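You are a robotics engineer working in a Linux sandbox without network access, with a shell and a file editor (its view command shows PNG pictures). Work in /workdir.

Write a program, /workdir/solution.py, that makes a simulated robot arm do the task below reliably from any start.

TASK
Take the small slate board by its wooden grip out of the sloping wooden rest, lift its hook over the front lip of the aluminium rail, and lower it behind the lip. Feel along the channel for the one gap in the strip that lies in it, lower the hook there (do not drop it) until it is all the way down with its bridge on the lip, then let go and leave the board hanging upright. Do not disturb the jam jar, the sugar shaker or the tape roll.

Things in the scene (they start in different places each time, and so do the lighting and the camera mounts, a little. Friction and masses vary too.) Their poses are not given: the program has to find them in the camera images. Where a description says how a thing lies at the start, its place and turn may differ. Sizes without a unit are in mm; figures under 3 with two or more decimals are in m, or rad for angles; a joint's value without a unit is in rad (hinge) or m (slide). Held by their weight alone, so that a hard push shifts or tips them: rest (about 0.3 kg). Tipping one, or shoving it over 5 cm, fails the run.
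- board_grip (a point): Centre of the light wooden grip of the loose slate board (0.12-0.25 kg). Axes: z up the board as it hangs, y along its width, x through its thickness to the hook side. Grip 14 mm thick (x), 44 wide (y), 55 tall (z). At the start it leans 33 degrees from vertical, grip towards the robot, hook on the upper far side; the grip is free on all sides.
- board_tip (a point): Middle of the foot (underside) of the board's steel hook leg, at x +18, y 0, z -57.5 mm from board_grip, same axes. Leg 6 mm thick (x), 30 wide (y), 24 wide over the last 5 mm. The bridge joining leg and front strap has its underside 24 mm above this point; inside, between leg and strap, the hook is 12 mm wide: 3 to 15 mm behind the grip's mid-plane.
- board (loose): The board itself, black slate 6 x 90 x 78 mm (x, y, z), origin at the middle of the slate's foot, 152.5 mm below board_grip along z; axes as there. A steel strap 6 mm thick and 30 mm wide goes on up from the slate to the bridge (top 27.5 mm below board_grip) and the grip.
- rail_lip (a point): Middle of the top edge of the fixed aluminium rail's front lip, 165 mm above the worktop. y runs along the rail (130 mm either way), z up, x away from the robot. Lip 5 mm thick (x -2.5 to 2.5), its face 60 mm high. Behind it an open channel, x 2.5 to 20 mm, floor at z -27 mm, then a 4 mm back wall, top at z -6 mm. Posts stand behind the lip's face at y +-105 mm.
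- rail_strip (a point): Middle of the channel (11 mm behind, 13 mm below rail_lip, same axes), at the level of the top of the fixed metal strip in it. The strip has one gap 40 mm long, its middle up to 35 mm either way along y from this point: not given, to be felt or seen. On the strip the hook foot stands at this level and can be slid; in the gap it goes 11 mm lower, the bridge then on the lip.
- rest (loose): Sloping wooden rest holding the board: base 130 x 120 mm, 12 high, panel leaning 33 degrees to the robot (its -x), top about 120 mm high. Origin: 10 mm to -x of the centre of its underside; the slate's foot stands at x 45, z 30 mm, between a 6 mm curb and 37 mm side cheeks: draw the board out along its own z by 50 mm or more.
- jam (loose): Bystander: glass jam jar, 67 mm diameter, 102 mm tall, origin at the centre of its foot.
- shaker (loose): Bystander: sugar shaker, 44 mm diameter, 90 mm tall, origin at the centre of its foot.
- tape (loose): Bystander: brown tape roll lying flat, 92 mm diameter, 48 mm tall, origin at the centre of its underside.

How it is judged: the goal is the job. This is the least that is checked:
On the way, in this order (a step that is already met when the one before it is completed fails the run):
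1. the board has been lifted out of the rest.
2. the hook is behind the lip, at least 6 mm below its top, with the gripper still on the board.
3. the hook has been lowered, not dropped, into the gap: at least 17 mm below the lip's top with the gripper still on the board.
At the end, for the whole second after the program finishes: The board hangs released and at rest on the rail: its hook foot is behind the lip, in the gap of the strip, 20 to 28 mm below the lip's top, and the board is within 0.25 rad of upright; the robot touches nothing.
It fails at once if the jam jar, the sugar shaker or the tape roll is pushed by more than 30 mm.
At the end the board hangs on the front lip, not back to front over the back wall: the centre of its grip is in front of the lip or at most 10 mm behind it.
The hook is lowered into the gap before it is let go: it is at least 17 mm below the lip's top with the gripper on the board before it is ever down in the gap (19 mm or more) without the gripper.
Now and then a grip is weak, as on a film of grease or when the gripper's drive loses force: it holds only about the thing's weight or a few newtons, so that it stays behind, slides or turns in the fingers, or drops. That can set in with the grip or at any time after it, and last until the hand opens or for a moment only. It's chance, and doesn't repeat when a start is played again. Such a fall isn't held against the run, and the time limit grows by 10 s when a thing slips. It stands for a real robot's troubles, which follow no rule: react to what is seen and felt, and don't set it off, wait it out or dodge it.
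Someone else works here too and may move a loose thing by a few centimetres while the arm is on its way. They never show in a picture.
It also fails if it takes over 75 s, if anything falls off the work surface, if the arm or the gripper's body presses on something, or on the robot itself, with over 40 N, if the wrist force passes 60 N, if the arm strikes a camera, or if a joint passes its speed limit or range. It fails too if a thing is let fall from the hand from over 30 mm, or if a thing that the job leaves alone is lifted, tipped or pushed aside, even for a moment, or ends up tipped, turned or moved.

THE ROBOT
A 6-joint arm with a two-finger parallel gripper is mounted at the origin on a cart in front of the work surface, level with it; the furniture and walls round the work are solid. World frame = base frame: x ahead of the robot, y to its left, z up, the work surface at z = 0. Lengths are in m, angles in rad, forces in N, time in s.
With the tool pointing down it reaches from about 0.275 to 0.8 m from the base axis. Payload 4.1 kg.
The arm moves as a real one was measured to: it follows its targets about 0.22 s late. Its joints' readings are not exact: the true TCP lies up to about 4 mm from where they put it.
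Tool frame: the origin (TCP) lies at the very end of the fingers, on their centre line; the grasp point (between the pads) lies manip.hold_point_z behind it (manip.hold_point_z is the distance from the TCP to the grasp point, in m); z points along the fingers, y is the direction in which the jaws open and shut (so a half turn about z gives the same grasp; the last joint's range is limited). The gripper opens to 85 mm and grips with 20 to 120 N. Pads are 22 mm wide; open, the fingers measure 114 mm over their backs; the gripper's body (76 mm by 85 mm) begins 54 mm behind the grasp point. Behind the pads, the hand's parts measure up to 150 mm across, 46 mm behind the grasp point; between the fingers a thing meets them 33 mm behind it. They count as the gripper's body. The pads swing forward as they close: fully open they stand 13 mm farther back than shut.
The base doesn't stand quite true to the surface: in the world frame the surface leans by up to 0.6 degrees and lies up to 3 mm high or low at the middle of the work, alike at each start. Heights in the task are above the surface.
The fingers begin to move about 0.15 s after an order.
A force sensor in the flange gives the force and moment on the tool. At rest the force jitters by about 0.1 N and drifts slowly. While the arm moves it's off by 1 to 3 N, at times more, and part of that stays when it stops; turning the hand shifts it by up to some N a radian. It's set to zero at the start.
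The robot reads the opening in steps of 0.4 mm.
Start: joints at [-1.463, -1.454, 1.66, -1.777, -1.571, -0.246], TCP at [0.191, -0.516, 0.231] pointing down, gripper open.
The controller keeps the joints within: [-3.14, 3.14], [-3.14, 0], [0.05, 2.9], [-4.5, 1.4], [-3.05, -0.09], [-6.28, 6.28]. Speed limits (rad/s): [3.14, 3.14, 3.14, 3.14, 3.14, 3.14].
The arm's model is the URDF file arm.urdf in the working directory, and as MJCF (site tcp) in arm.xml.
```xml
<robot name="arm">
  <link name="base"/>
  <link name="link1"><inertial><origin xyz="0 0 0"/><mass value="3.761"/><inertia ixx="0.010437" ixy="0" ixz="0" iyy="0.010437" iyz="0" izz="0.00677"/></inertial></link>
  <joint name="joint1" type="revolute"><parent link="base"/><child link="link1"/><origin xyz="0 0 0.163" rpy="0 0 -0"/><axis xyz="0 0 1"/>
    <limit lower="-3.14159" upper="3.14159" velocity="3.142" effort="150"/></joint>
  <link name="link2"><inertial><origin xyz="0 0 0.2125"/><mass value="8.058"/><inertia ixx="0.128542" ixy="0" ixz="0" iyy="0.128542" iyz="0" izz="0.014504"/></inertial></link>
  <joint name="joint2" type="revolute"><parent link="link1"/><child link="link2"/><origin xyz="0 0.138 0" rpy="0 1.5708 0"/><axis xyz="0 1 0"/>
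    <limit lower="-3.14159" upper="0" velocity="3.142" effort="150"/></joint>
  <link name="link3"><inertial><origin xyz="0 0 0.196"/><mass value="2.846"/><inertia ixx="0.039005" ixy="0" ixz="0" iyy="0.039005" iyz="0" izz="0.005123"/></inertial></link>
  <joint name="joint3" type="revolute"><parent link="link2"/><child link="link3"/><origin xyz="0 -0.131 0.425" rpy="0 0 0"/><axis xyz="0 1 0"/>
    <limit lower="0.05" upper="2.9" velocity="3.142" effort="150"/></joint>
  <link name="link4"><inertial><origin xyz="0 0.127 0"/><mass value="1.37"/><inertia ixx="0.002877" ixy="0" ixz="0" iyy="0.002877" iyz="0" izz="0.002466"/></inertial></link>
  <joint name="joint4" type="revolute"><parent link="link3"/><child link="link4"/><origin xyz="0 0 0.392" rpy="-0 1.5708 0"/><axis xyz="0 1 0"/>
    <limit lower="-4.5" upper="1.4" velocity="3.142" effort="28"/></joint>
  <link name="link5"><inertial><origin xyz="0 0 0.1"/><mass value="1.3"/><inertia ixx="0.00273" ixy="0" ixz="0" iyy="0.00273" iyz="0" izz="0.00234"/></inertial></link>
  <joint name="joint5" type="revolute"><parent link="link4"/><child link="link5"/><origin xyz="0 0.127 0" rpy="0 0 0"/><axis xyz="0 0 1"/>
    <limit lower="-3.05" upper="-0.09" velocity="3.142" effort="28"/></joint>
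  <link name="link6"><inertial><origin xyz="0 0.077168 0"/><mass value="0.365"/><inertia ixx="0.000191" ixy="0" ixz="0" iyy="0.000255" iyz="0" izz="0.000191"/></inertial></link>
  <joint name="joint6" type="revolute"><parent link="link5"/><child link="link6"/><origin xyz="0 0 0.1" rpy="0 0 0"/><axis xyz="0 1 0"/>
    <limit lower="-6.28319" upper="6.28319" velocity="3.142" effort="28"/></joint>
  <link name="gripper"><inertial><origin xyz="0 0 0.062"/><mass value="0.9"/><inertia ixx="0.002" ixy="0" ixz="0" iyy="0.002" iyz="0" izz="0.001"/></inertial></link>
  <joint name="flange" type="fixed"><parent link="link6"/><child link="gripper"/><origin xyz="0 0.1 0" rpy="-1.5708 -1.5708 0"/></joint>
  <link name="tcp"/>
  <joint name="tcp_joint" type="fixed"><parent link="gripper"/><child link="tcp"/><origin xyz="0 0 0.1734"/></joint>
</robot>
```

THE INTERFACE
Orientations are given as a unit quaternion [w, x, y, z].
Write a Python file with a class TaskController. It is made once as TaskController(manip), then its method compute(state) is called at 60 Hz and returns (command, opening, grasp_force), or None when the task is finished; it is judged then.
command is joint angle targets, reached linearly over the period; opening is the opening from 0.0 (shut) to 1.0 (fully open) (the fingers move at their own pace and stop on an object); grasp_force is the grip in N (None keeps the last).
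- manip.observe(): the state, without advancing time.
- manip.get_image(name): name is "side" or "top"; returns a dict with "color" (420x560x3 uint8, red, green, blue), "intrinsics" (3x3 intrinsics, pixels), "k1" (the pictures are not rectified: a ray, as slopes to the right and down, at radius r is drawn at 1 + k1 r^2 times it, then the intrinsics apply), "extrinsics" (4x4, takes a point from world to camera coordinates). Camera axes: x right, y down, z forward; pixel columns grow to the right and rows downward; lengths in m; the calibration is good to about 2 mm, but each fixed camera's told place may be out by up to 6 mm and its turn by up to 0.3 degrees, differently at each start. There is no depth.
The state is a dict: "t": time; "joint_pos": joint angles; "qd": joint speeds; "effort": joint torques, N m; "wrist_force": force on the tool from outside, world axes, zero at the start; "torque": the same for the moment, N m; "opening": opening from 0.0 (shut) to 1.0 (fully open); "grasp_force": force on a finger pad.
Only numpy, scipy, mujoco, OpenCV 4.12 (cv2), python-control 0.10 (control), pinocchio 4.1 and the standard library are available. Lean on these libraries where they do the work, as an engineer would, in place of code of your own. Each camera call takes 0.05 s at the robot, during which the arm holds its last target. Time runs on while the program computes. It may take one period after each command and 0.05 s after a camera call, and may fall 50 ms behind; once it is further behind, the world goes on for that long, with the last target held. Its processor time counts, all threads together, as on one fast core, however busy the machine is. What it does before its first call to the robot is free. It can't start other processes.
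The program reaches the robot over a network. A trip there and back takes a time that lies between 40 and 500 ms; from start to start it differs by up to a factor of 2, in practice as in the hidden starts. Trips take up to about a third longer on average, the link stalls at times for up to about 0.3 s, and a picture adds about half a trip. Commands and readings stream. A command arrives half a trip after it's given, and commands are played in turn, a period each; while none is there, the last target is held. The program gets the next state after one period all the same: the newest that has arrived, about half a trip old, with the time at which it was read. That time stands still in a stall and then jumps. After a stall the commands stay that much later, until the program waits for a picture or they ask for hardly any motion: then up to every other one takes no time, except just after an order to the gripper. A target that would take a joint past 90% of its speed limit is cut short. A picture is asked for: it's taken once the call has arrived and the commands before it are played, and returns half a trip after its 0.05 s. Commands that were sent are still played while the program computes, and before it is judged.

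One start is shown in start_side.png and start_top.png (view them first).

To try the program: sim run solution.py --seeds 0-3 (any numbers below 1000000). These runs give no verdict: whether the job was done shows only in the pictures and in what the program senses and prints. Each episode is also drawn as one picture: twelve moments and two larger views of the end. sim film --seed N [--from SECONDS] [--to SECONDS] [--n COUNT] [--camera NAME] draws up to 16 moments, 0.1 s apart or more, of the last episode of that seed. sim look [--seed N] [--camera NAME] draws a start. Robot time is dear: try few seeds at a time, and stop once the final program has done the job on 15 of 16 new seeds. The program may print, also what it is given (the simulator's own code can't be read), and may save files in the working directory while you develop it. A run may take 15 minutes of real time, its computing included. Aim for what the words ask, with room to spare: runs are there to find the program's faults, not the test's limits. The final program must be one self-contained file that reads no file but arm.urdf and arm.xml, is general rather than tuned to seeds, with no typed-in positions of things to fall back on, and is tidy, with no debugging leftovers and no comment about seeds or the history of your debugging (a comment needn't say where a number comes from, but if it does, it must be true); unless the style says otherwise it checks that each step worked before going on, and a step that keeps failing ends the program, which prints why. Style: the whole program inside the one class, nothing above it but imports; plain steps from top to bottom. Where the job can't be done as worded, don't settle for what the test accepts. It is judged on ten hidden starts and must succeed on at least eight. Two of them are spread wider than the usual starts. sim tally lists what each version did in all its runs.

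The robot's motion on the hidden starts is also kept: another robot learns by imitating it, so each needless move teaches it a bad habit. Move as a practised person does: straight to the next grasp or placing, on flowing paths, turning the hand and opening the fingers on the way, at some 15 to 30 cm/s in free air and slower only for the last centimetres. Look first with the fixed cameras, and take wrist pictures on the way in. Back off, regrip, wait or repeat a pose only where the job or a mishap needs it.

```bash
cd /workdir; ls -la; cat arm.xml; sim --help; nproc; python3 -V
```

View /workdir/start_side.png

View /workdir/start_top.png

```text
total 808
drwxr-xr-x  3 agent agent   4096 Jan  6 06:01 .
drwxr-xr-x 23 root  root    4096 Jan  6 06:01 ..
-rw-r--r--  1 agent agent   2853 Jan  1  1970 arm.urdf
-rw-r--r--  1 agent agent   1908 Jan  1  1970 arm.xml
drwxr-xr-x  2 agent agent   4096 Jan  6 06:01 pics
-rw-r--r--  1 agent agent 363788 Jan  1  1970 start_side.png
-rw-r--r--  1 agent agent 439079 Jan  1  1970 start_top.png
<mujoco model="arm">
  <compiler angle="radian" eulerseq="XYZ"/>
  <worldbody>
    <body name="link1" pos="0 0 0.163" euler="0 0 -0">
      <joint name="joint1" axis="0 0 1" range="-3.14159 3.14159" armature="2.92"/>
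      <inertial pos="0 0 0" mass="3.761" fullinertia="0.010437 0.010437 0.00677 0 0 0"/>
      <body name="link2" pos="0 0.138 0" euler="0 1.5708 0">
        <joint name="joint2" axis="0 1 0" range="-3.14159 0" armature="2.92"/>
        <inertial pos="0 0 0.2125" mass="8.058" fullinertia="0.128542 0.128542 0.014504 0 0 0"/>
        <body name="link3" pos="0 -0.131 0.425" euler="0 0 0">
          <joint name="joint3" axis="0 1 0" range="0.05 2.9" armature="2.59"/>
          <inertial pos="0 0 0.196" mass="2.846" fullinertia="0.039005 0.039005 0.005123 0 0 0"/>
          <body name="link4" pos="0 0 0.392" euler="-0 1.5708 0">
            <joint name="joint4" axis="0 1 0" range="-4.5 1.4" armature="0.302"/>
            <inertial pos="0 0.127 0" mass="1.37" fullinertia="0.002877 0.002877 0.002466 0 0 0"/>
            <body name="link5" pos="0 0.127 0" euler="0 0 0">
              <joint name="joint5" axis="0 0 1" range="-3.05 -0.09" armature="0.297"/>
              <inertial pos="0 0 0.1" mass="1.3" fullinertia="0.00273 0.00273 0.00234 0 0 0"/>
              <body name="link6" pos="0 0 0.1" euler="0 0 0">
                <joint name="joint6" axis="0 1 0" range="-6.28319 6.28319" armature="0.292"/>
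                <inertial pos="0 0.077168 0" mass="0.365" fullinertia="0.000191 0.000255 0.000191 0 0 0"/>
                <body name="gripper" pos="0 0.1 0" euler="-1.5708 -1.5708 0">
                  <inertial pos="0 0 0.062" mass="0.9" diaginertia="0.002 0.002 0.001"/>
                  <site name="tcp" pos="0 0 0.1734"/>
                </body>
              </body>
            </body>
          </body>
        </body>
      </body>
    </body>
  </worldbody>
</mujoco>usage: sim [-h] {run,look,film,tally} ...

positional arguments:
  {run,look,film,tally}

options:
  -h, --help            show this help message and exit
4
Python 3.13.15
```

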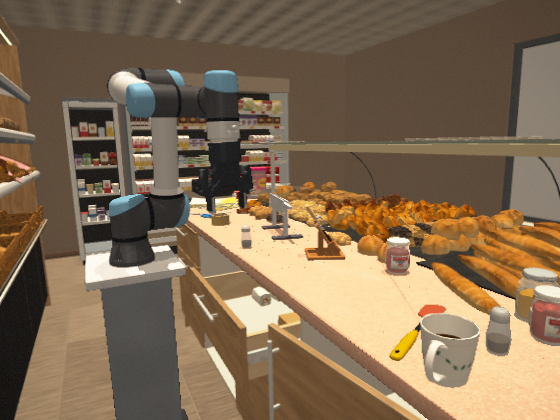

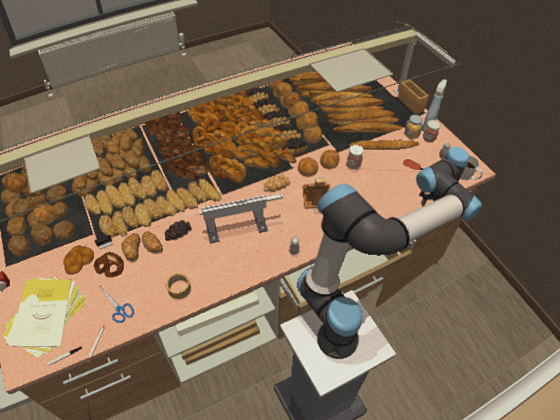

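```bash
cd /workdir; for c in run look film tally; do sim $c --help; done; ls pics; cat arm.urdf | head -5; sim tally; python3 -c "import mujoco,cv2,scipy;print(mujoco.__version__,scipy.__version__)"; pip list 2>/dev/null
```

```bash
cd /workdir; python3 -c "
import cv2
a=cv2.imread('start_side.png');b=cv2.imread('start_top.png')
a=cv2.resize(a[170:290,230:420],None,fx=7,fy=7,interpolation=cv2.INTER_CUBIC)
b=cv2.resize(b[140:270,185:375],None,fx=7,fy=7,interpolation=cv2.INTER_CUBIC)
cv2.imwrite('/tmp/a.png',a);cv2.imwrite('/tmp/b.png',b)"
```

View /tmp/a.png

View /tmp/b.png

```text
usage: sim run [-h] [--seeds SEEDS] [--film] program

positional arguments:
  program

options:
  -h, --help     show this help message and exit
  --seeds SEEDS
  --film
usage: sim look [-h] [--seed SEED] [--camera CAMERA]

options:
  -h, --help       show this help message and exit
  --seed SEED
  --camera CAMERA
usage: sim film [-h] [--seed SEED] [--from START] [--to STOP] [--n N]
                [--camera CAMERA]

options:
  -h, --help       show this help message and exit
  --seed SEED
  --from START
  --to STOP
  --n N
  --camera CAMERA
usage: sim tally [-h] [program]

positional arguments:
  program

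options:
  -h, --help  show this help message and exit
<robot name="arm">
  <link name="base"/>
  <link name="link1"><inertial><origin xyz="0 0 0"/><mass value="3.761"/><inertia ixx="0.010437" ixy="0" ixz="0" iyy="0.010437" iyz="0" izz="0.00677"/></inertial></link>
  <joint name="joint1" type="revolute"><parent link="base"/><child link="link1"/><origin xyz="0 0 0.163" rpy="0 0 -0"/><axis xyz="0 0 1"/>
    <limit lower="-3.14159" upper="3.14159" velocity="3.142" effort="150"/></joint>
no runs yet
3.10.0 1.16.1
```

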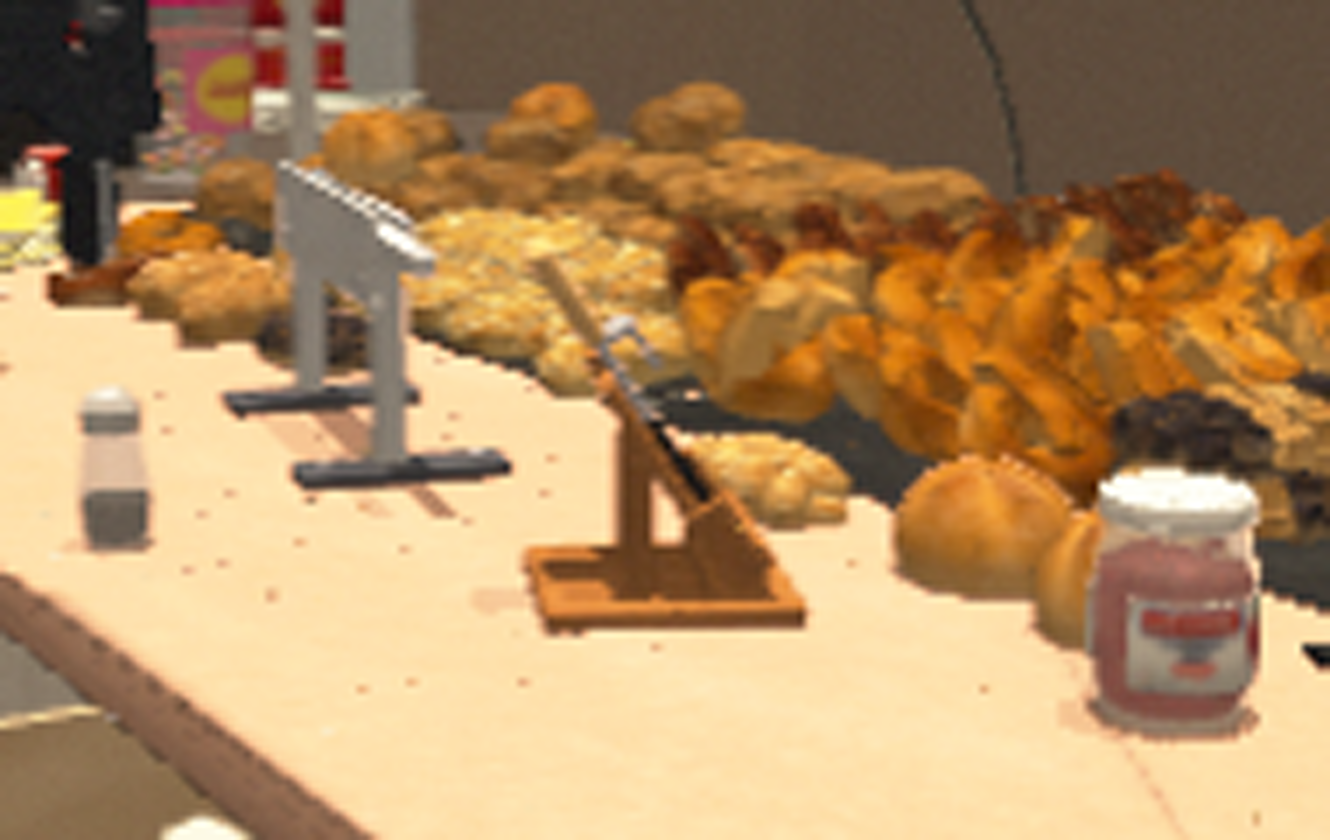

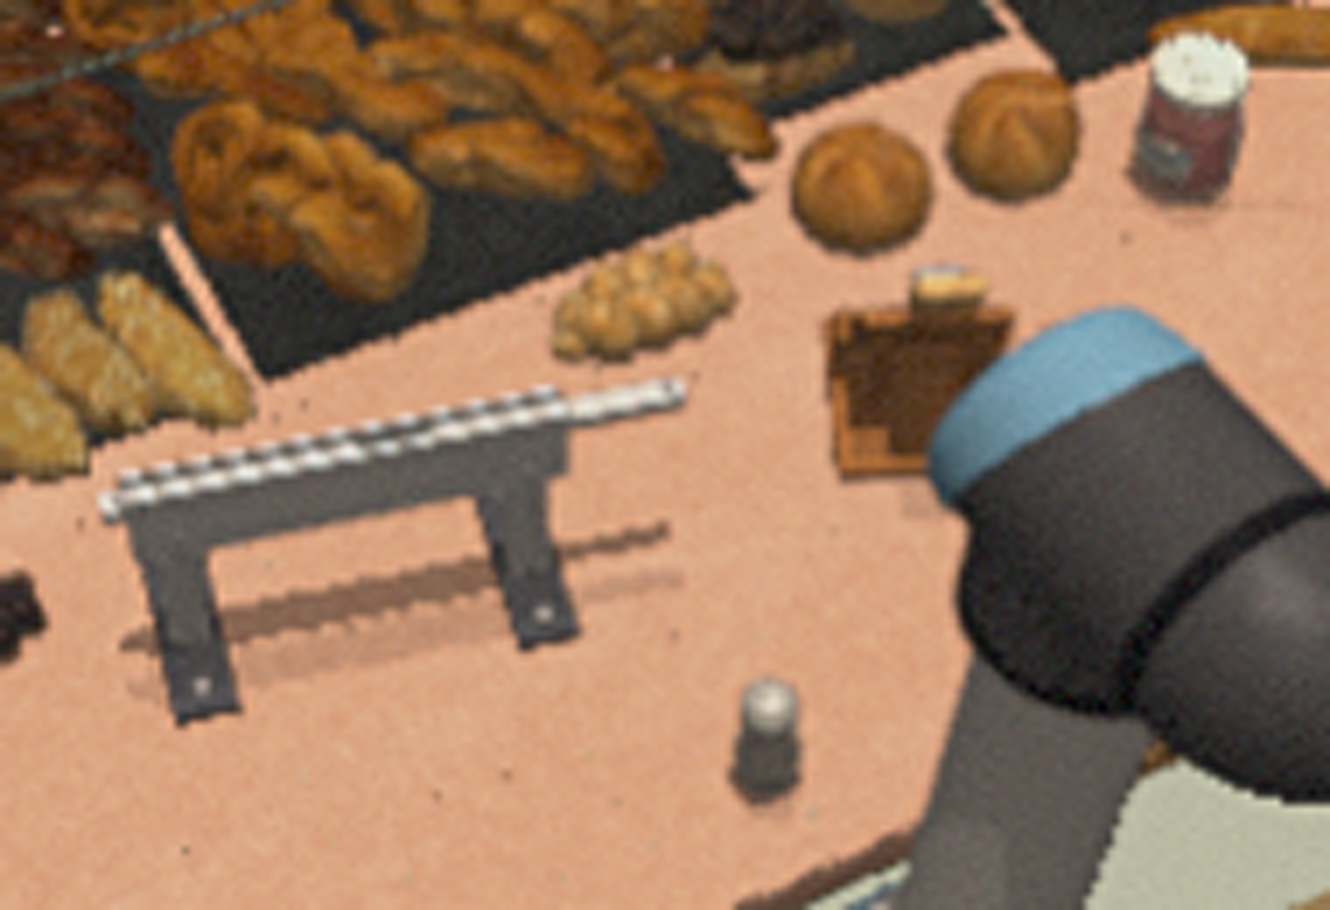

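```bash
mkdir -p /workdir/dev/data; cd /workdir; cat > dev/cap.py <<'E'
import numpy as np, pickle, time, os
class TaskController:
    def __init__(s, manip):
        s.m=manip
        print([a for a in dir(manip) if not a.startswith('_')], manip.hold_point_z)
        st=manip.observe(); print(st)
        d={}
        for n in ['side','top','side','top']:
            d.setdefault(n,[]).append(manip.get_image(n)); print(n, manip.observe()['t'])
        for n in d:
            im=d[n][0]; print(n, im.keys(), im['intrinsics'], im['k1'], np.linalg.inv(im['extrinsics']).round(4))
        pickle.dump(d,open('dev/data/cap_%d.pkl'%time.time_ns(),'wb'))
    def compute(s,state):
        return None
E
time sim run dev/cap.py --seeds 0-3; ls dev/data pics
```

```text
seed 0: ran (1.82 s)
  peaks (forces smoothed over 0.04 s; joint_speed as a share of its limit): {'wrist_N': 0.03, 'joint_speed': 0.0}
  printed:
    ['PlanningError', 'get_image', 'hold_point_z', 'observe'] 0.0187
    {'t': 0.0, 'joint_pos': array([-1.463124, -1.453512,  1.660056, -1.777284, -1.5708  , -0.246168]), 'qd': array([ 1.68342807e-03, -8.68235729e-04, -3.45634593e-03, -1.94281538e-03,
           -2.90902158e-03,  2.25791681e-05]), 'effort': array([ 2.36609310e-01, -2.80058401e+01, -2.26531696e+01, -2.54902445e+00,
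            1.10003336e-02,  1.34051867e-02]), 'wrist_force': array([0., 0., 0.]), 'torque': array([-8.23757847e-05, -1.15905361e-03,  7.01123581e-04]), 'grasp_force': 0.0, 'opening': 0.9990632318501171}
    side 0.1083
    top 0.2417
    side 0.3667
    top 0.5
    side dict_keys(['color', 'intrinsics', 'k1', 'extrinsics']) [[384.09004232   0.         278.898252  ]
     [  0.         384.09004232 212.45000208]
     [  0.           0.           1.        ]] -0.021455274313389925 [[ 0.8922 -0.111   0.4379 -0.1219]
     [-0.4507 -0.154   0.8793 -1.37  ]
     [-0.0302 -0.9818 -0.1874  0.4012]
     [ 0.      0.      0.      1.    ]]
    top dict_keys(['color', 'intrinsics', 'k1', 'extrinsics']) [[461.92654012   0.         279.15533214]
     [  0.         461.92654012 205.9153008 ]
     [  0.           0.           1.        ]] -0.15264740472536434 [[-0.4765 -0.7025  0.5286 -0.4382]
     [-0.8791  0.3754 -0.2937  0.5226]
     [ 0.0079 -0.6047 -0.7965  1.6059]
     [ 0.      0.      0.      1.    ]]
seed 1: ran (2.02 s)
  peaks (forces smoothed over 0.04 s; joint_speed as a share of its limit): {'wrist_N': 0.03, 'joint_speed': 0.0}
  printed:
    ['PlanningError', 'get_image', 'hold_point_z', 'observe'] 0.0187
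    {'t': 0.0, 'joint_pos': array([-1.4631  , -1.453488,  1.660008, -1.77732 , -1.570788, -0.246084]), 'qd': array([-0.00093712,  0.00097907, -0.00289743, -0.00052336,  0.00438315,
            0.00332911]), 'effort': array([  0.24390491, -28.04995654, -22.63651851,  -2.54402821,
             0.04817711,   0.03127742]), 'wrist_force': array([0., 0., 0.]), 'torque': array([0.01343409, 0.00895554, 0.00506211]), 'grasp_force': 0.0, 'opening': 0.9990632318501171}
    side 0.1333
    top 0.3167
    side 0.4917
    top 0.675
    side dict_keys(['color', 'intrinsics', 'k1', 'extrinsics']) [[384.09004232   0.         278.898252  ]
     [  0.         384.09004232 212.45000208]
     [  0.           0.           1.        ]] -0.021455274313389925 [[ 0.8962 -0.1113  0.4295 -0.1041]
     [-0.4434 -0.1861  0.8768 -1.365 ]
     [-0.0177 -0.9762 -0.2162  0.4242]
     [ 0.      0.      0.      1.    ]]
    top dict_keys(['color', 'intrinsics', 'k1', 'extrinsics']) [[461.92654012   0.         279.15533214]
     [  0.         461.92654012 205.9153008 ]
     [  0.           0.           1.        ]] -0.15264740472536434 [[-0.5109 -0.6879  0.5155 -0.4385]
     [-0.8596  0.4157 -0.2971  0.5119]
     [-0.01   -0.5949 -0.8037  1.6015]
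     [ 0.      0.      0.      1.    ]]
seed 2: ran (1.84 s)
  peaks (forces smoothed over 0.04 s; joint_speed as a share of its limit): {'wrist_N': 0.03, 'joint_speed': 0.0}
  printed:
    ['PlanningError', 'get_image', 'hold_point_z', 'observe'] 0.0187
    {'t': 0.0, 'joint_pos': array([-1.463052, -1.453488,  1.660032, -1.777296, -1.570824, -0.24606 ]), 'qd': array([-0.00140969, -0.00138692,  0.00274841,  0.00100162,  0.00254694,
           -0.00276388]), 'effort': array([ 2.36730170e-01, -2.80796121e+01, -2.26544844e+01, -2.54969513e+00,
            1.40530455e-02, -2.42862199e-02]), 'wrist_force': array([0., 0., 0.]), 'torque': array([-0.00020623,  0.00195168,  0.00147175]), 'grasp_force': 0.0, 'opening': 0.9990632318501171}
    side 0.1083
    top 0.25
    side 0.3833
    top 0.5167
    side dict_keys(['color', 'intrinsics', 'k1', 'extrinsics']) [[384.09004232   0.         278.898252  ]
     [  0.         384.09004232 212.45000208]
     [  0.           0.           1.        ]] -0.021455274313389925 [[ 0.8983 -0.1045  0.4267 -0.0991]
     [-0.4385 -0.1563  0.885  -1.37  ]
     [-0.0258 -0.9822 -0.1862  0.4193]
     [ 0.      0.      0.      1.    ]]
    top dict_keys(['color', 'intrinsics', 'k1', 'extrinsics']) [[461.92654012   0.         279.15533214]
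     [  0.         461.92654012 205.9153008 ]
     [  0.           0.           1.        ]] -0.15264740472536434 [[-0.4983 -0.6907  0.524  -0.4519]
     [-0.8669  0.4079 -0.2866  0.5044]
     [-0.0158 -0.5971 -0.802   1.6304]
     [ 0.      0.      0.      1.    ]]
seed 3: ran (1.98 s)
  peaks (forces smoothed over 0.04 s; joint_speed as a share of its limit): {'wrist_N': 0.03, 'joint_speed': 0.0}
  printed:
    ['PlanningError', 'get_image', 'hold_point_z', 'observe'] 0.0187
    {'t': 0.0, 'joint_pos': array([-1.463088, -1.453488,  1.659996, -1.777296, -1.570752, -0.246096]), 'qd': array([-0.00203376,  0.00220445,  0.0007533 ,  0.00175597, -0.00049787,
           -0.00187397]), 'effort': array([ 2.08572106e-01, -2.81294365e+01, -2.26620637e+01, -2.51195101e+00,
            2.99288121e-02, -4.87663127e-03]), 'wrist_force': array([0., 0., 0.]), 'torque': array([-0.01057591,  0.00165648,  0.00806229]), 'grasp_force': 0.0, 'opening': 0.9990632318501171}
    side 0.1333
    top 0.3
    side 0.475
    top 0.65
    side dict_keys(['color', 'intrinsics', 'k1', 'extrinsics']) [[384.09004232   0.         278.898252  ]
     [  0.         384.09004232 212.45000208]
     [  0.           0.           1.        ]] -0.021455274313389925 [[ 0.8969 -0.0707  0.4365 -0.1222]
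     [-0.4416 -0.1941  0.876  -1.3725]
     [ 0.0228 -0.9784 -0.2053  0.4161]
     [ 0.      0.      0.      1.    ]]
    top dict_keys(['color', 'intrinsics', 'k1', 'extrinsics']) [[461.92654012   0.         279.15533214]
     [  0.         461.92654012 205.9153008 ]
     [  0.           0.           1.        ]] -0.15264740472536434 [[-4.8700e-01 -7.0160e-01  5.2020e-01 -4.3670e-01]
     [-8.7340e-01  3.9140e-01 -2.8980e-01  5.0400e-01]
     [-3.0000e-04 -5.9550e-01 -8.0340e-01  1.6252e+00]
     [ 0.0000e+00  0.0000e+00  0.0000e+00  1.0000e+00]]
4 run
dev/data:
cap_1799215379287957555.pkl
cap_1799215379534128591.pkl
cap_1799215379535621724.pkl
cap_1799215381682041614.pkl

pics:

real	0m29.264s
user	0m0.049s
sys	0m0.018s
```

```bash
cd /workdir; cat > dev/cap.py <<'E'
import numpy as np, pickle, time, os
class TaskController:
    def __init__(s, manip):
        d={}
        for n in ['side','top']:
            d.setdefault(n,[]).append(manip.get_image(n))
        tag='%d'%time.time_ns(); print(tag)
        pickle.dump(d,open('dev/data/cap_%s.pkl'%tag,'wb'))
    def compute(s,state):
        return None
E
sim run dev/cap.py --seeds 4-15 | grep -v peaks | tr '\n' ' '; 
cat > dev/mont.py <<'E'
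import pickle,glob,cv2,numpy as np
fs=sorted(glob.glob('dev/data/cap_*.pkl'))
A=[];B=[]
for i,f in enumerate(fs):
    d=pickle.load(open(f,'rb'))
    a=cv2.resize(d['side'][0]['color'][165:295,200:440,::-1],None,fx=2,fy=2,interpolation=cv2.INTER_CUBIC)
    b=cv2.resize(d['top'][0]['color'][140:290,150:390,::-1],None,fx=2,fy=2,interpolation=cv2.INTER_CUBIC)
    for x in (a,b): cv2.putText(x,str(i),(5,20),0,0.7,(0,255,0),2)
    A.append(a);B.append(b)
for n,L in (('a',A),('b',B)):
    cv2.imwrite('/tmp/%s.png'%n,np.vstack([np.hstack(L[i:i+4]) for i in range(0,16,4)]))
E
python3 dev/mont.py
```

View /tmp/a.png

View /tmp/b.png

```text
seed 4: ran (1.65 s)   printed:     1799215401761427408 seed 5: ran (1.54 s)   printed:     1799215401714839443 seed 6: ran (1.57 s)   printed:     1799215401375591766 seed 7: ran (1.57 s)   printed:     1799215402039413340 seed 8: ran (1.57 s)   printed:     1799215409896723561 seed 9: ran (1.62 s)   printed:     1799215414114328444 seed 10: ran (1.53 s)   printed:     1799215411042545978 seed 11: ran (1.55 s)   printed:     1799215412726943306 seed 12: ran (1.56 s)   printed:     1799215417933052067 seed 13: ran (1.55 s)   printed:     1799215419838761796 seed 14: ran (1.57 s)   printed:     1799215422570623414 seed 15: ran (1.6 s)   printed:     1799215425036002708 12 run
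```

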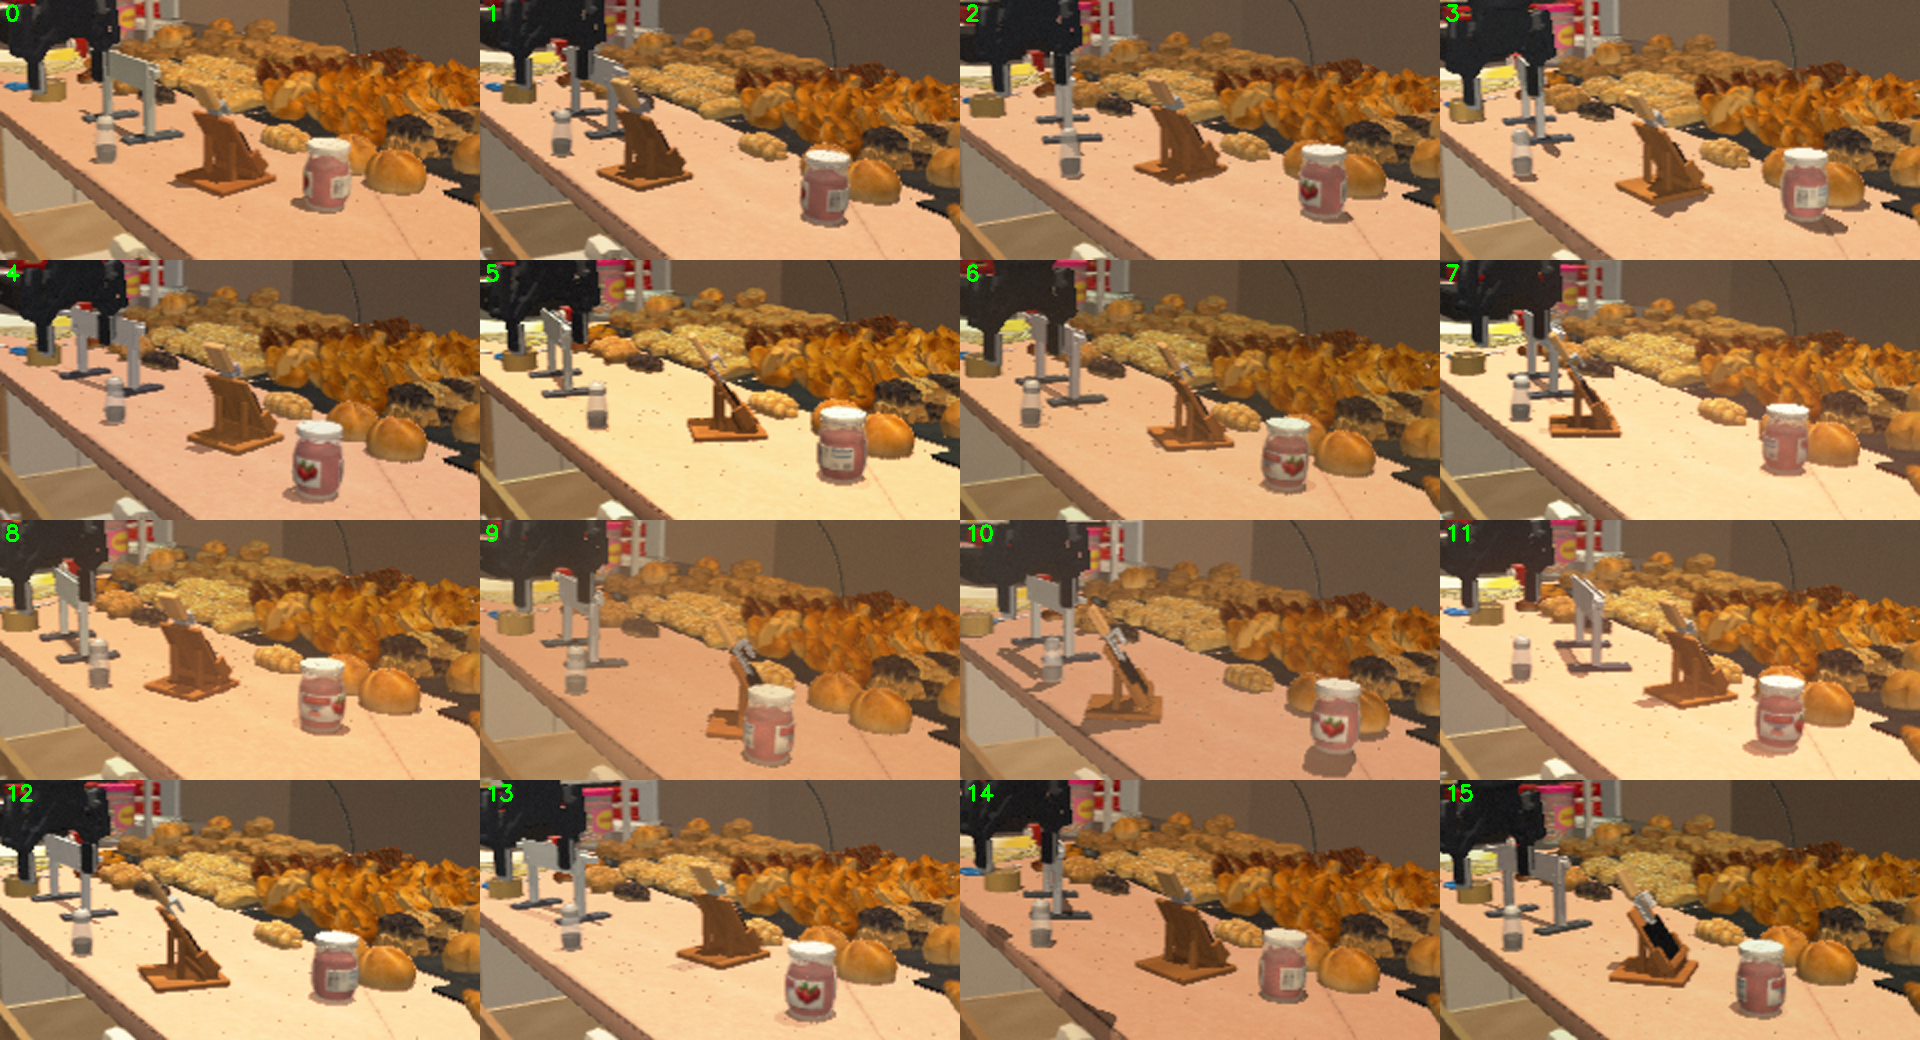

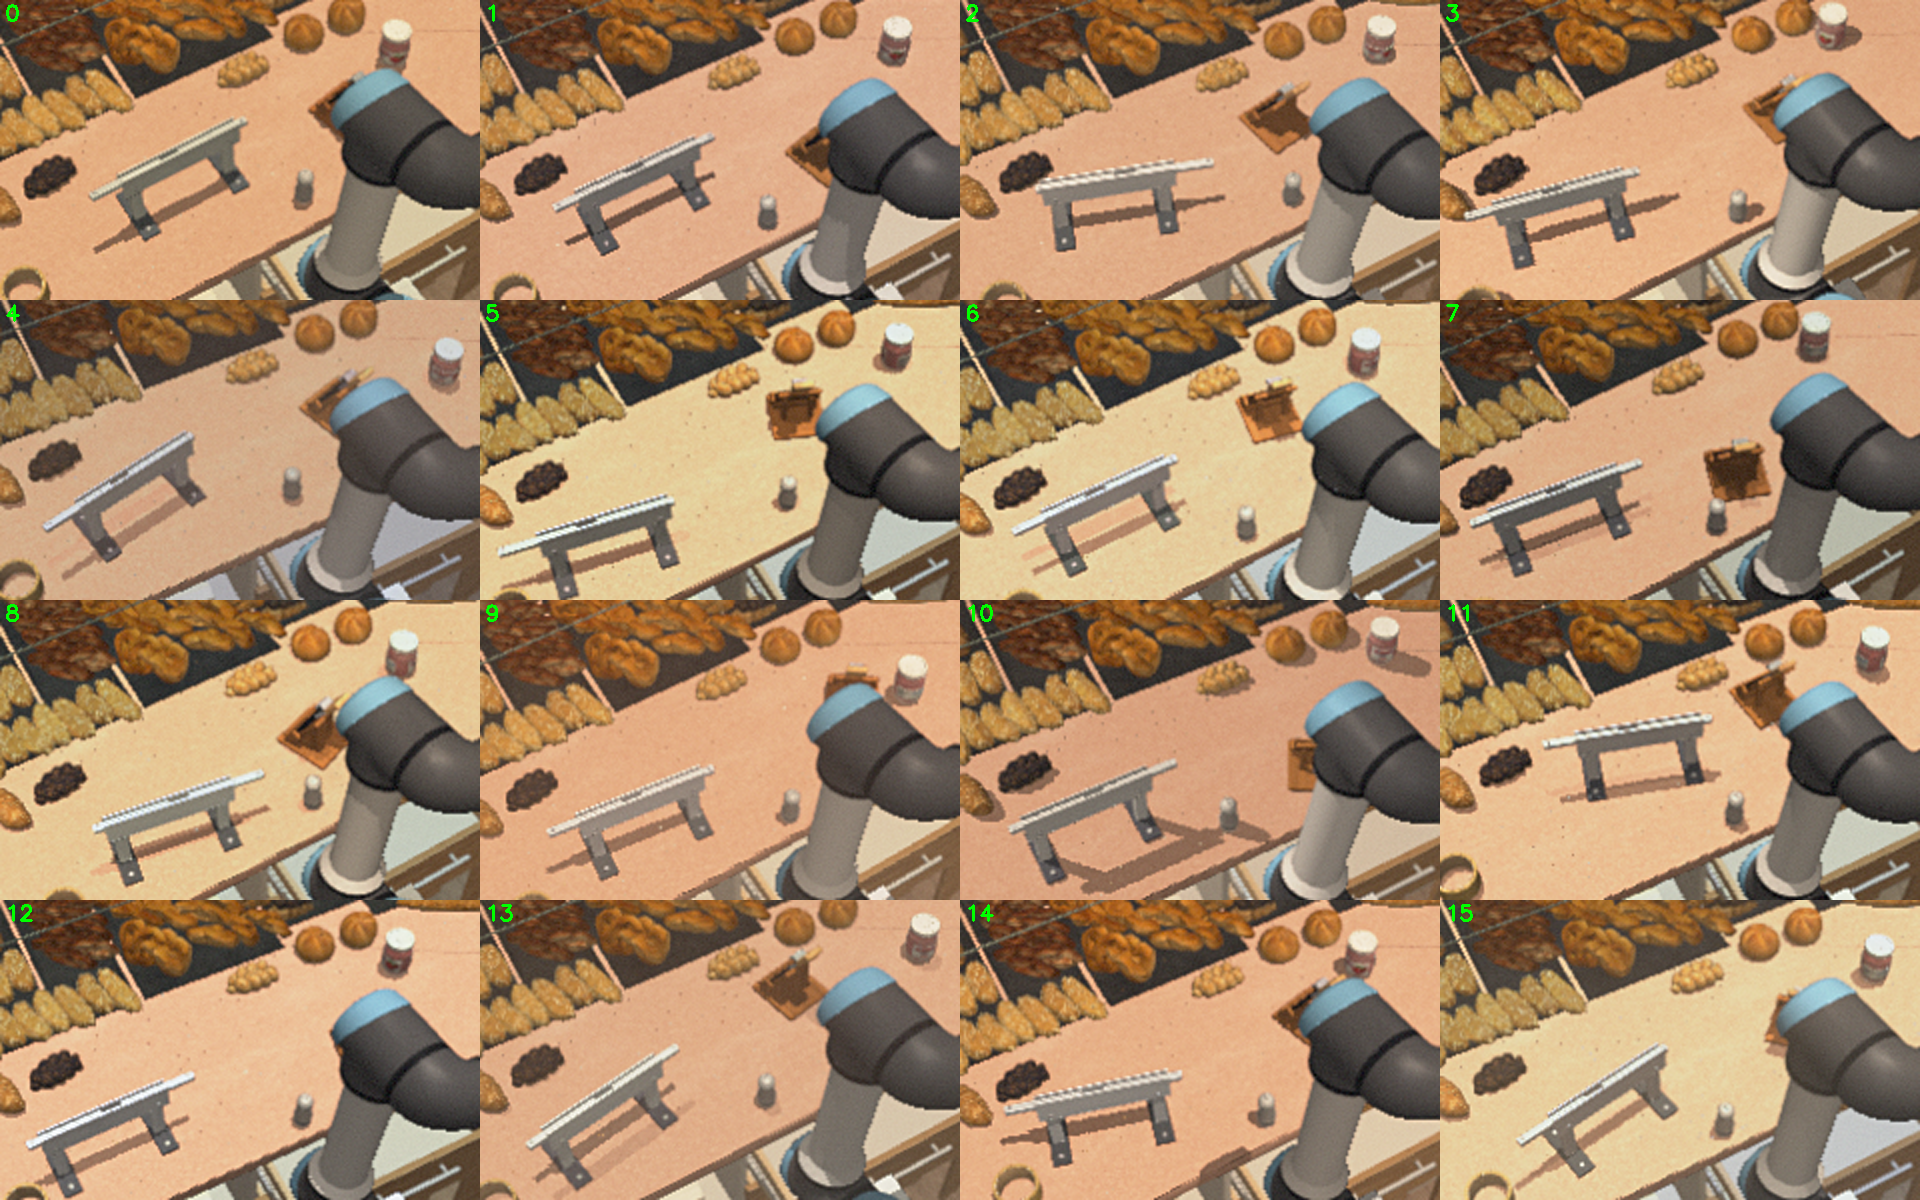

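```bash
cd /workdir; sim look --seed 0; sim look --seed 0 --camera foo; ls -la pics . ; python3 -c "
import mujoco
m=mujoco.MjModel.from_xml_path('arm.xml')
try:
    r=mujoco.Renderer(m); print('ok')
except Exception as e: print(e)"; python3 -c "import matplotlib; print(matplotlib.__version__)"
```

```text
picture: /workdir/pics/look_1.png
.:
total 812
drwxr-xr-x  4 agent agent   4096 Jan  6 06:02 .
drwxr-xr-x 23 root  root    4096 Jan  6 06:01 ..
-rw-r--r--  1 agent agent   2853 Jan  1  1970 arm.urdf
-rw-r--r--  1 agent agent   1908 Jan  1  1970 arm.xml
drwxr-xr-x  3 agent agent   4096 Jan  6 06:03 dev
drwxr-xr-x  2 agent agent   4096 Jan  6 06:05 pics
-rw-r--r--  1 agent agent 363788 Jan  1  1970 start_side.png
-rw-r--r--  1 agent agent 439079 Jan  1  1970 start_top.png

pics:
total 360
drwxr-xr-x 2 agent agent   4096 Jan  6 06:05 .
drwxr-xr-x 4 agent agent   4096 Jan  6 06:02 ..
-rw-r--r-- 1 agent agent 357233 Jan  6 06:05 look_1.png
module 'mujoco.rendering.classic.gl_context' has no attribute 'GLContext'
3.11.2
refused: cameras: side, top
```

```bash
cd /workdir; python3 -c "
import cv2;print(cv2.imread('pics/look_1.png').shape)"
cat > dev/common.py <<'E'
import pickle,glob,cv2,numpy as np
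def caps(): return [pickle.load(open(f,'rb')) for f in sorted(glob.glob('/workdir/dev/data/cap_*.pkl'))]
def proj(im,P):
    P=np.asarray(P,float);E=im['extrinsics'];c=P@E[:3,:3].T+E[:3,3];s=c[...,:2]/c[...,2:]
    s=s*(1+im['k1']*(s**2).sum(-1,keepdims=True));K=im['intrinsics']
    return s*K[0,0]+K[:2,2]
def ray(im,uv):
    K=im['intrinsics'];d=(np.array(uv,float)-K[:2,2])/K[0,0];s=d.copy()
    for _ in range(20): s=d/(1+im['k1']*(s@s))
    T=np.linalg.inv(im['extrinsics']);return T[:3,3],T[:3,:3]@np.r_[s,1]
def onz(im,uv,z):
    o,d=ray(im,uv);return o+d*(z-o[2])/d[2]
E
cat > /tmp/z.py <<'E'
import sys;sys.path.insert(0,'/workdir/dev')
from common import *
C=caps()
cen={0:(313,238),5:(323,230),10:(280,238),12:(291,237),15:(305,237),8:(294,230),4:(317,237),6:(314,232)}
L=[]
for i,(u,v) in cen.items():
    a=C[i]['side'][0]['color'][v-36:v+36,u-30:u+30,::-1]
    a=(255*(a/255.)**0.7).astype(np.uint8)
    L.append(cv2.resize(a,None,fx=8,fy=8,interpolation=cv2.INTER_CUBIC))
cv2.imwrite('/tmp/a.png',np.vstack([np.hstack(L[:4]),np.hstack(L[4:])]))
E
python3 /tmp/z.py
```

View /tmp/a.png

```text
(420, 560, 3)
```

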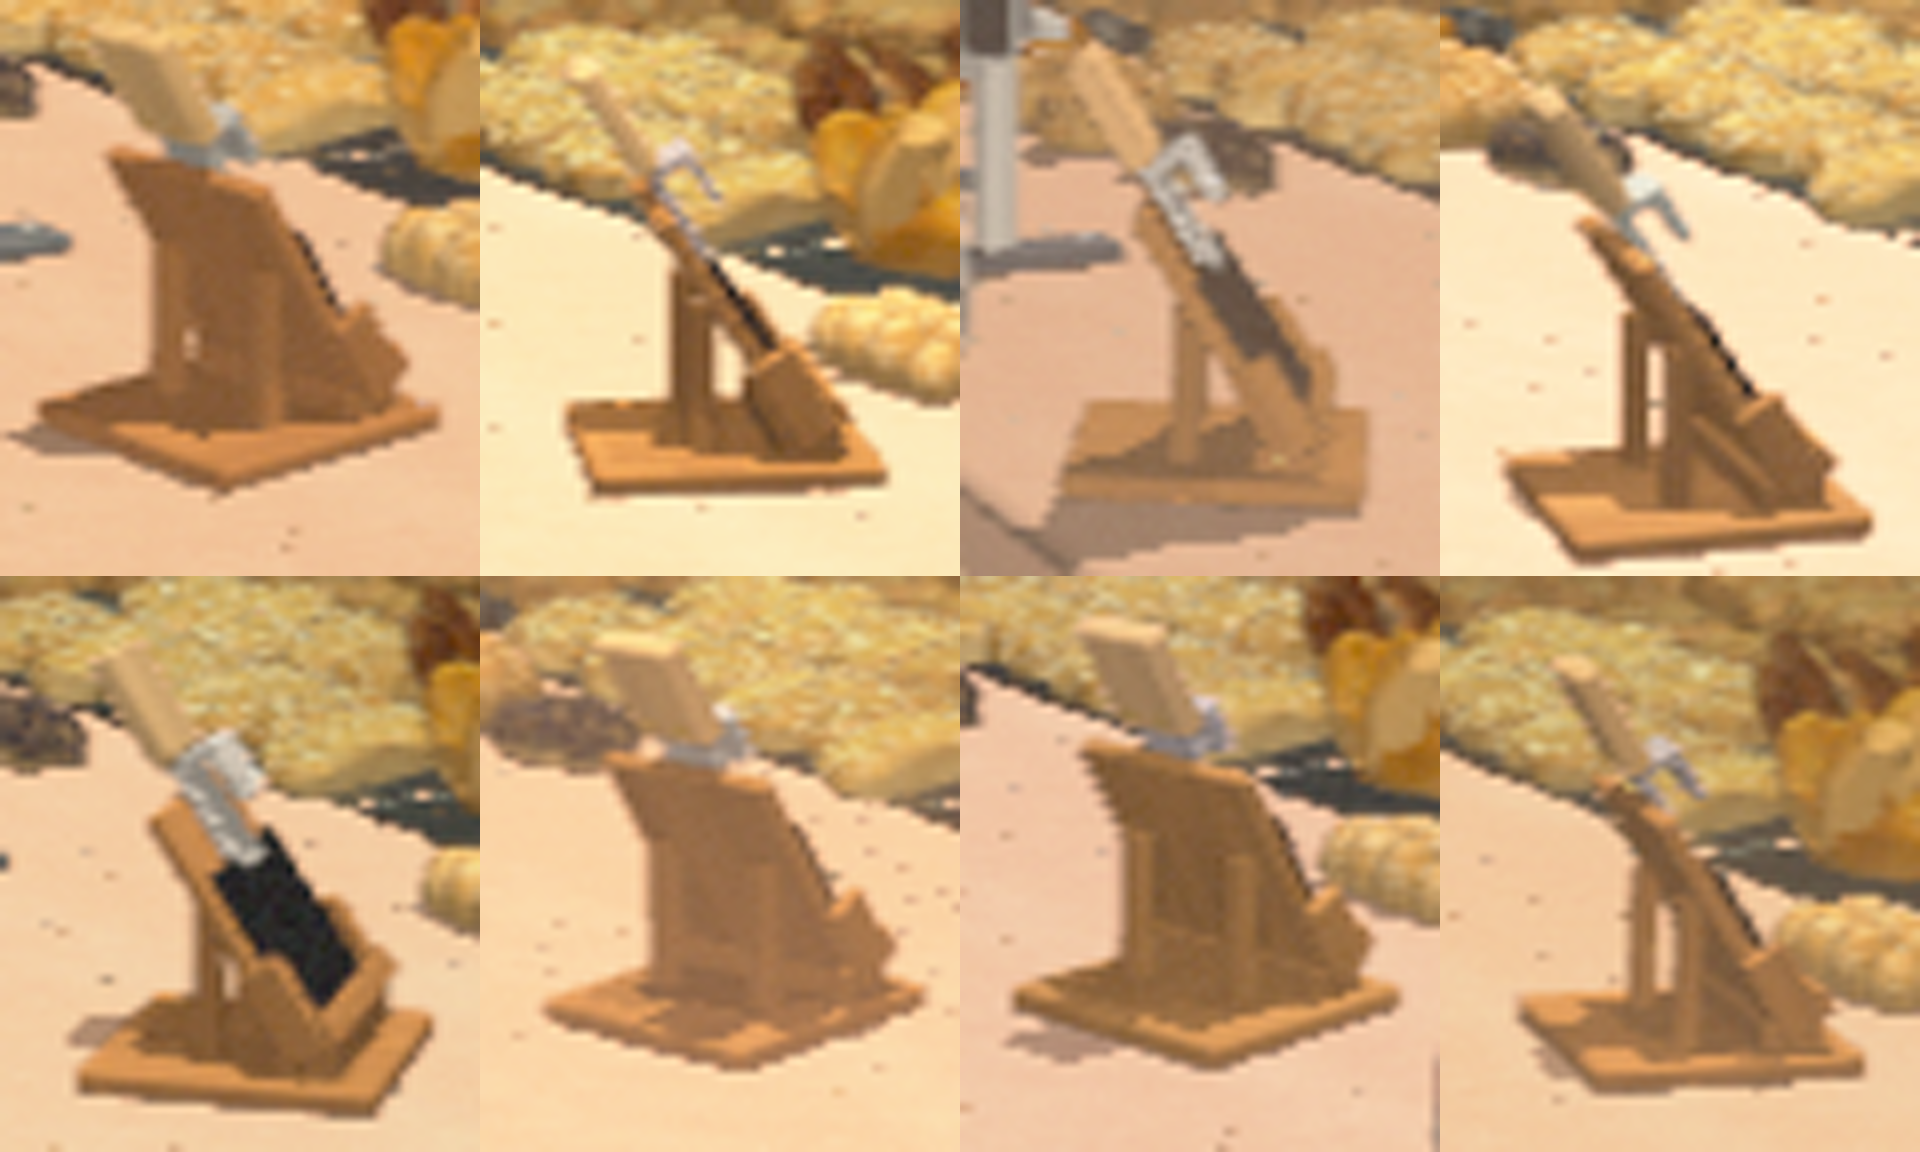

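```bash
cd /workdir; cat > /tmp/z.py <<'E'
import sys;sys.path.insert(0,'/workdir/dev')
from common import *
C=caps()
cen={0:(235,230),5:(205,262),11:(245,217),13:(212,240),2:(232,238),10:(217,248)}
L=[]
for i,(u,v) in cen.items():
    a=C[i]['top'][0]['color'][v-36:v+36,u-52:u+52,::-1]
    L.append(cv2.resize(a,None,fx=6,fy=6,interpolation=cv2.INTER_CUBIC))
M=[]
for i,(u,v) in {0:(266,215),11:(277,215),15:(246,218),13:(238,215)}.items():
    a=C[i]['side'][0]['color'][v-32:v+32,u-29:u+29,::-1]
    M.append(cv2.resize(a,(468,516),interpolation=cv2.INTER_CUBIC))
cv2.imwrite('/tmp/a.png',np.vstack([np.hstack(L[:3]),np.hstack(L[3:]),np.hstack(M)]))
im=C[0]['top'][0]
for uv,z in [((312,195),0.012),((225,254),.01),((268,233),.01),((302,241),0),((347,173),0),((163,283),0.048),((200,300),0),((400,215),0)]: print(onz(im,uv,z).round(3))
E
python3 /tmp/z.py
```

View /tmp/a.png

```text
[ 0.558 -0.228  0.012]
[0.489 0.231 0.01 ]
[0.487 0.034 0.01 ]
[ 0.387 -0.069  0.   ]
[ 0.589 -0.441 -0.   ]
[0.473 0.499 0.048]
[0.362 0.404 0.   ]
[ 0.279 -0.498  0.   ]
```

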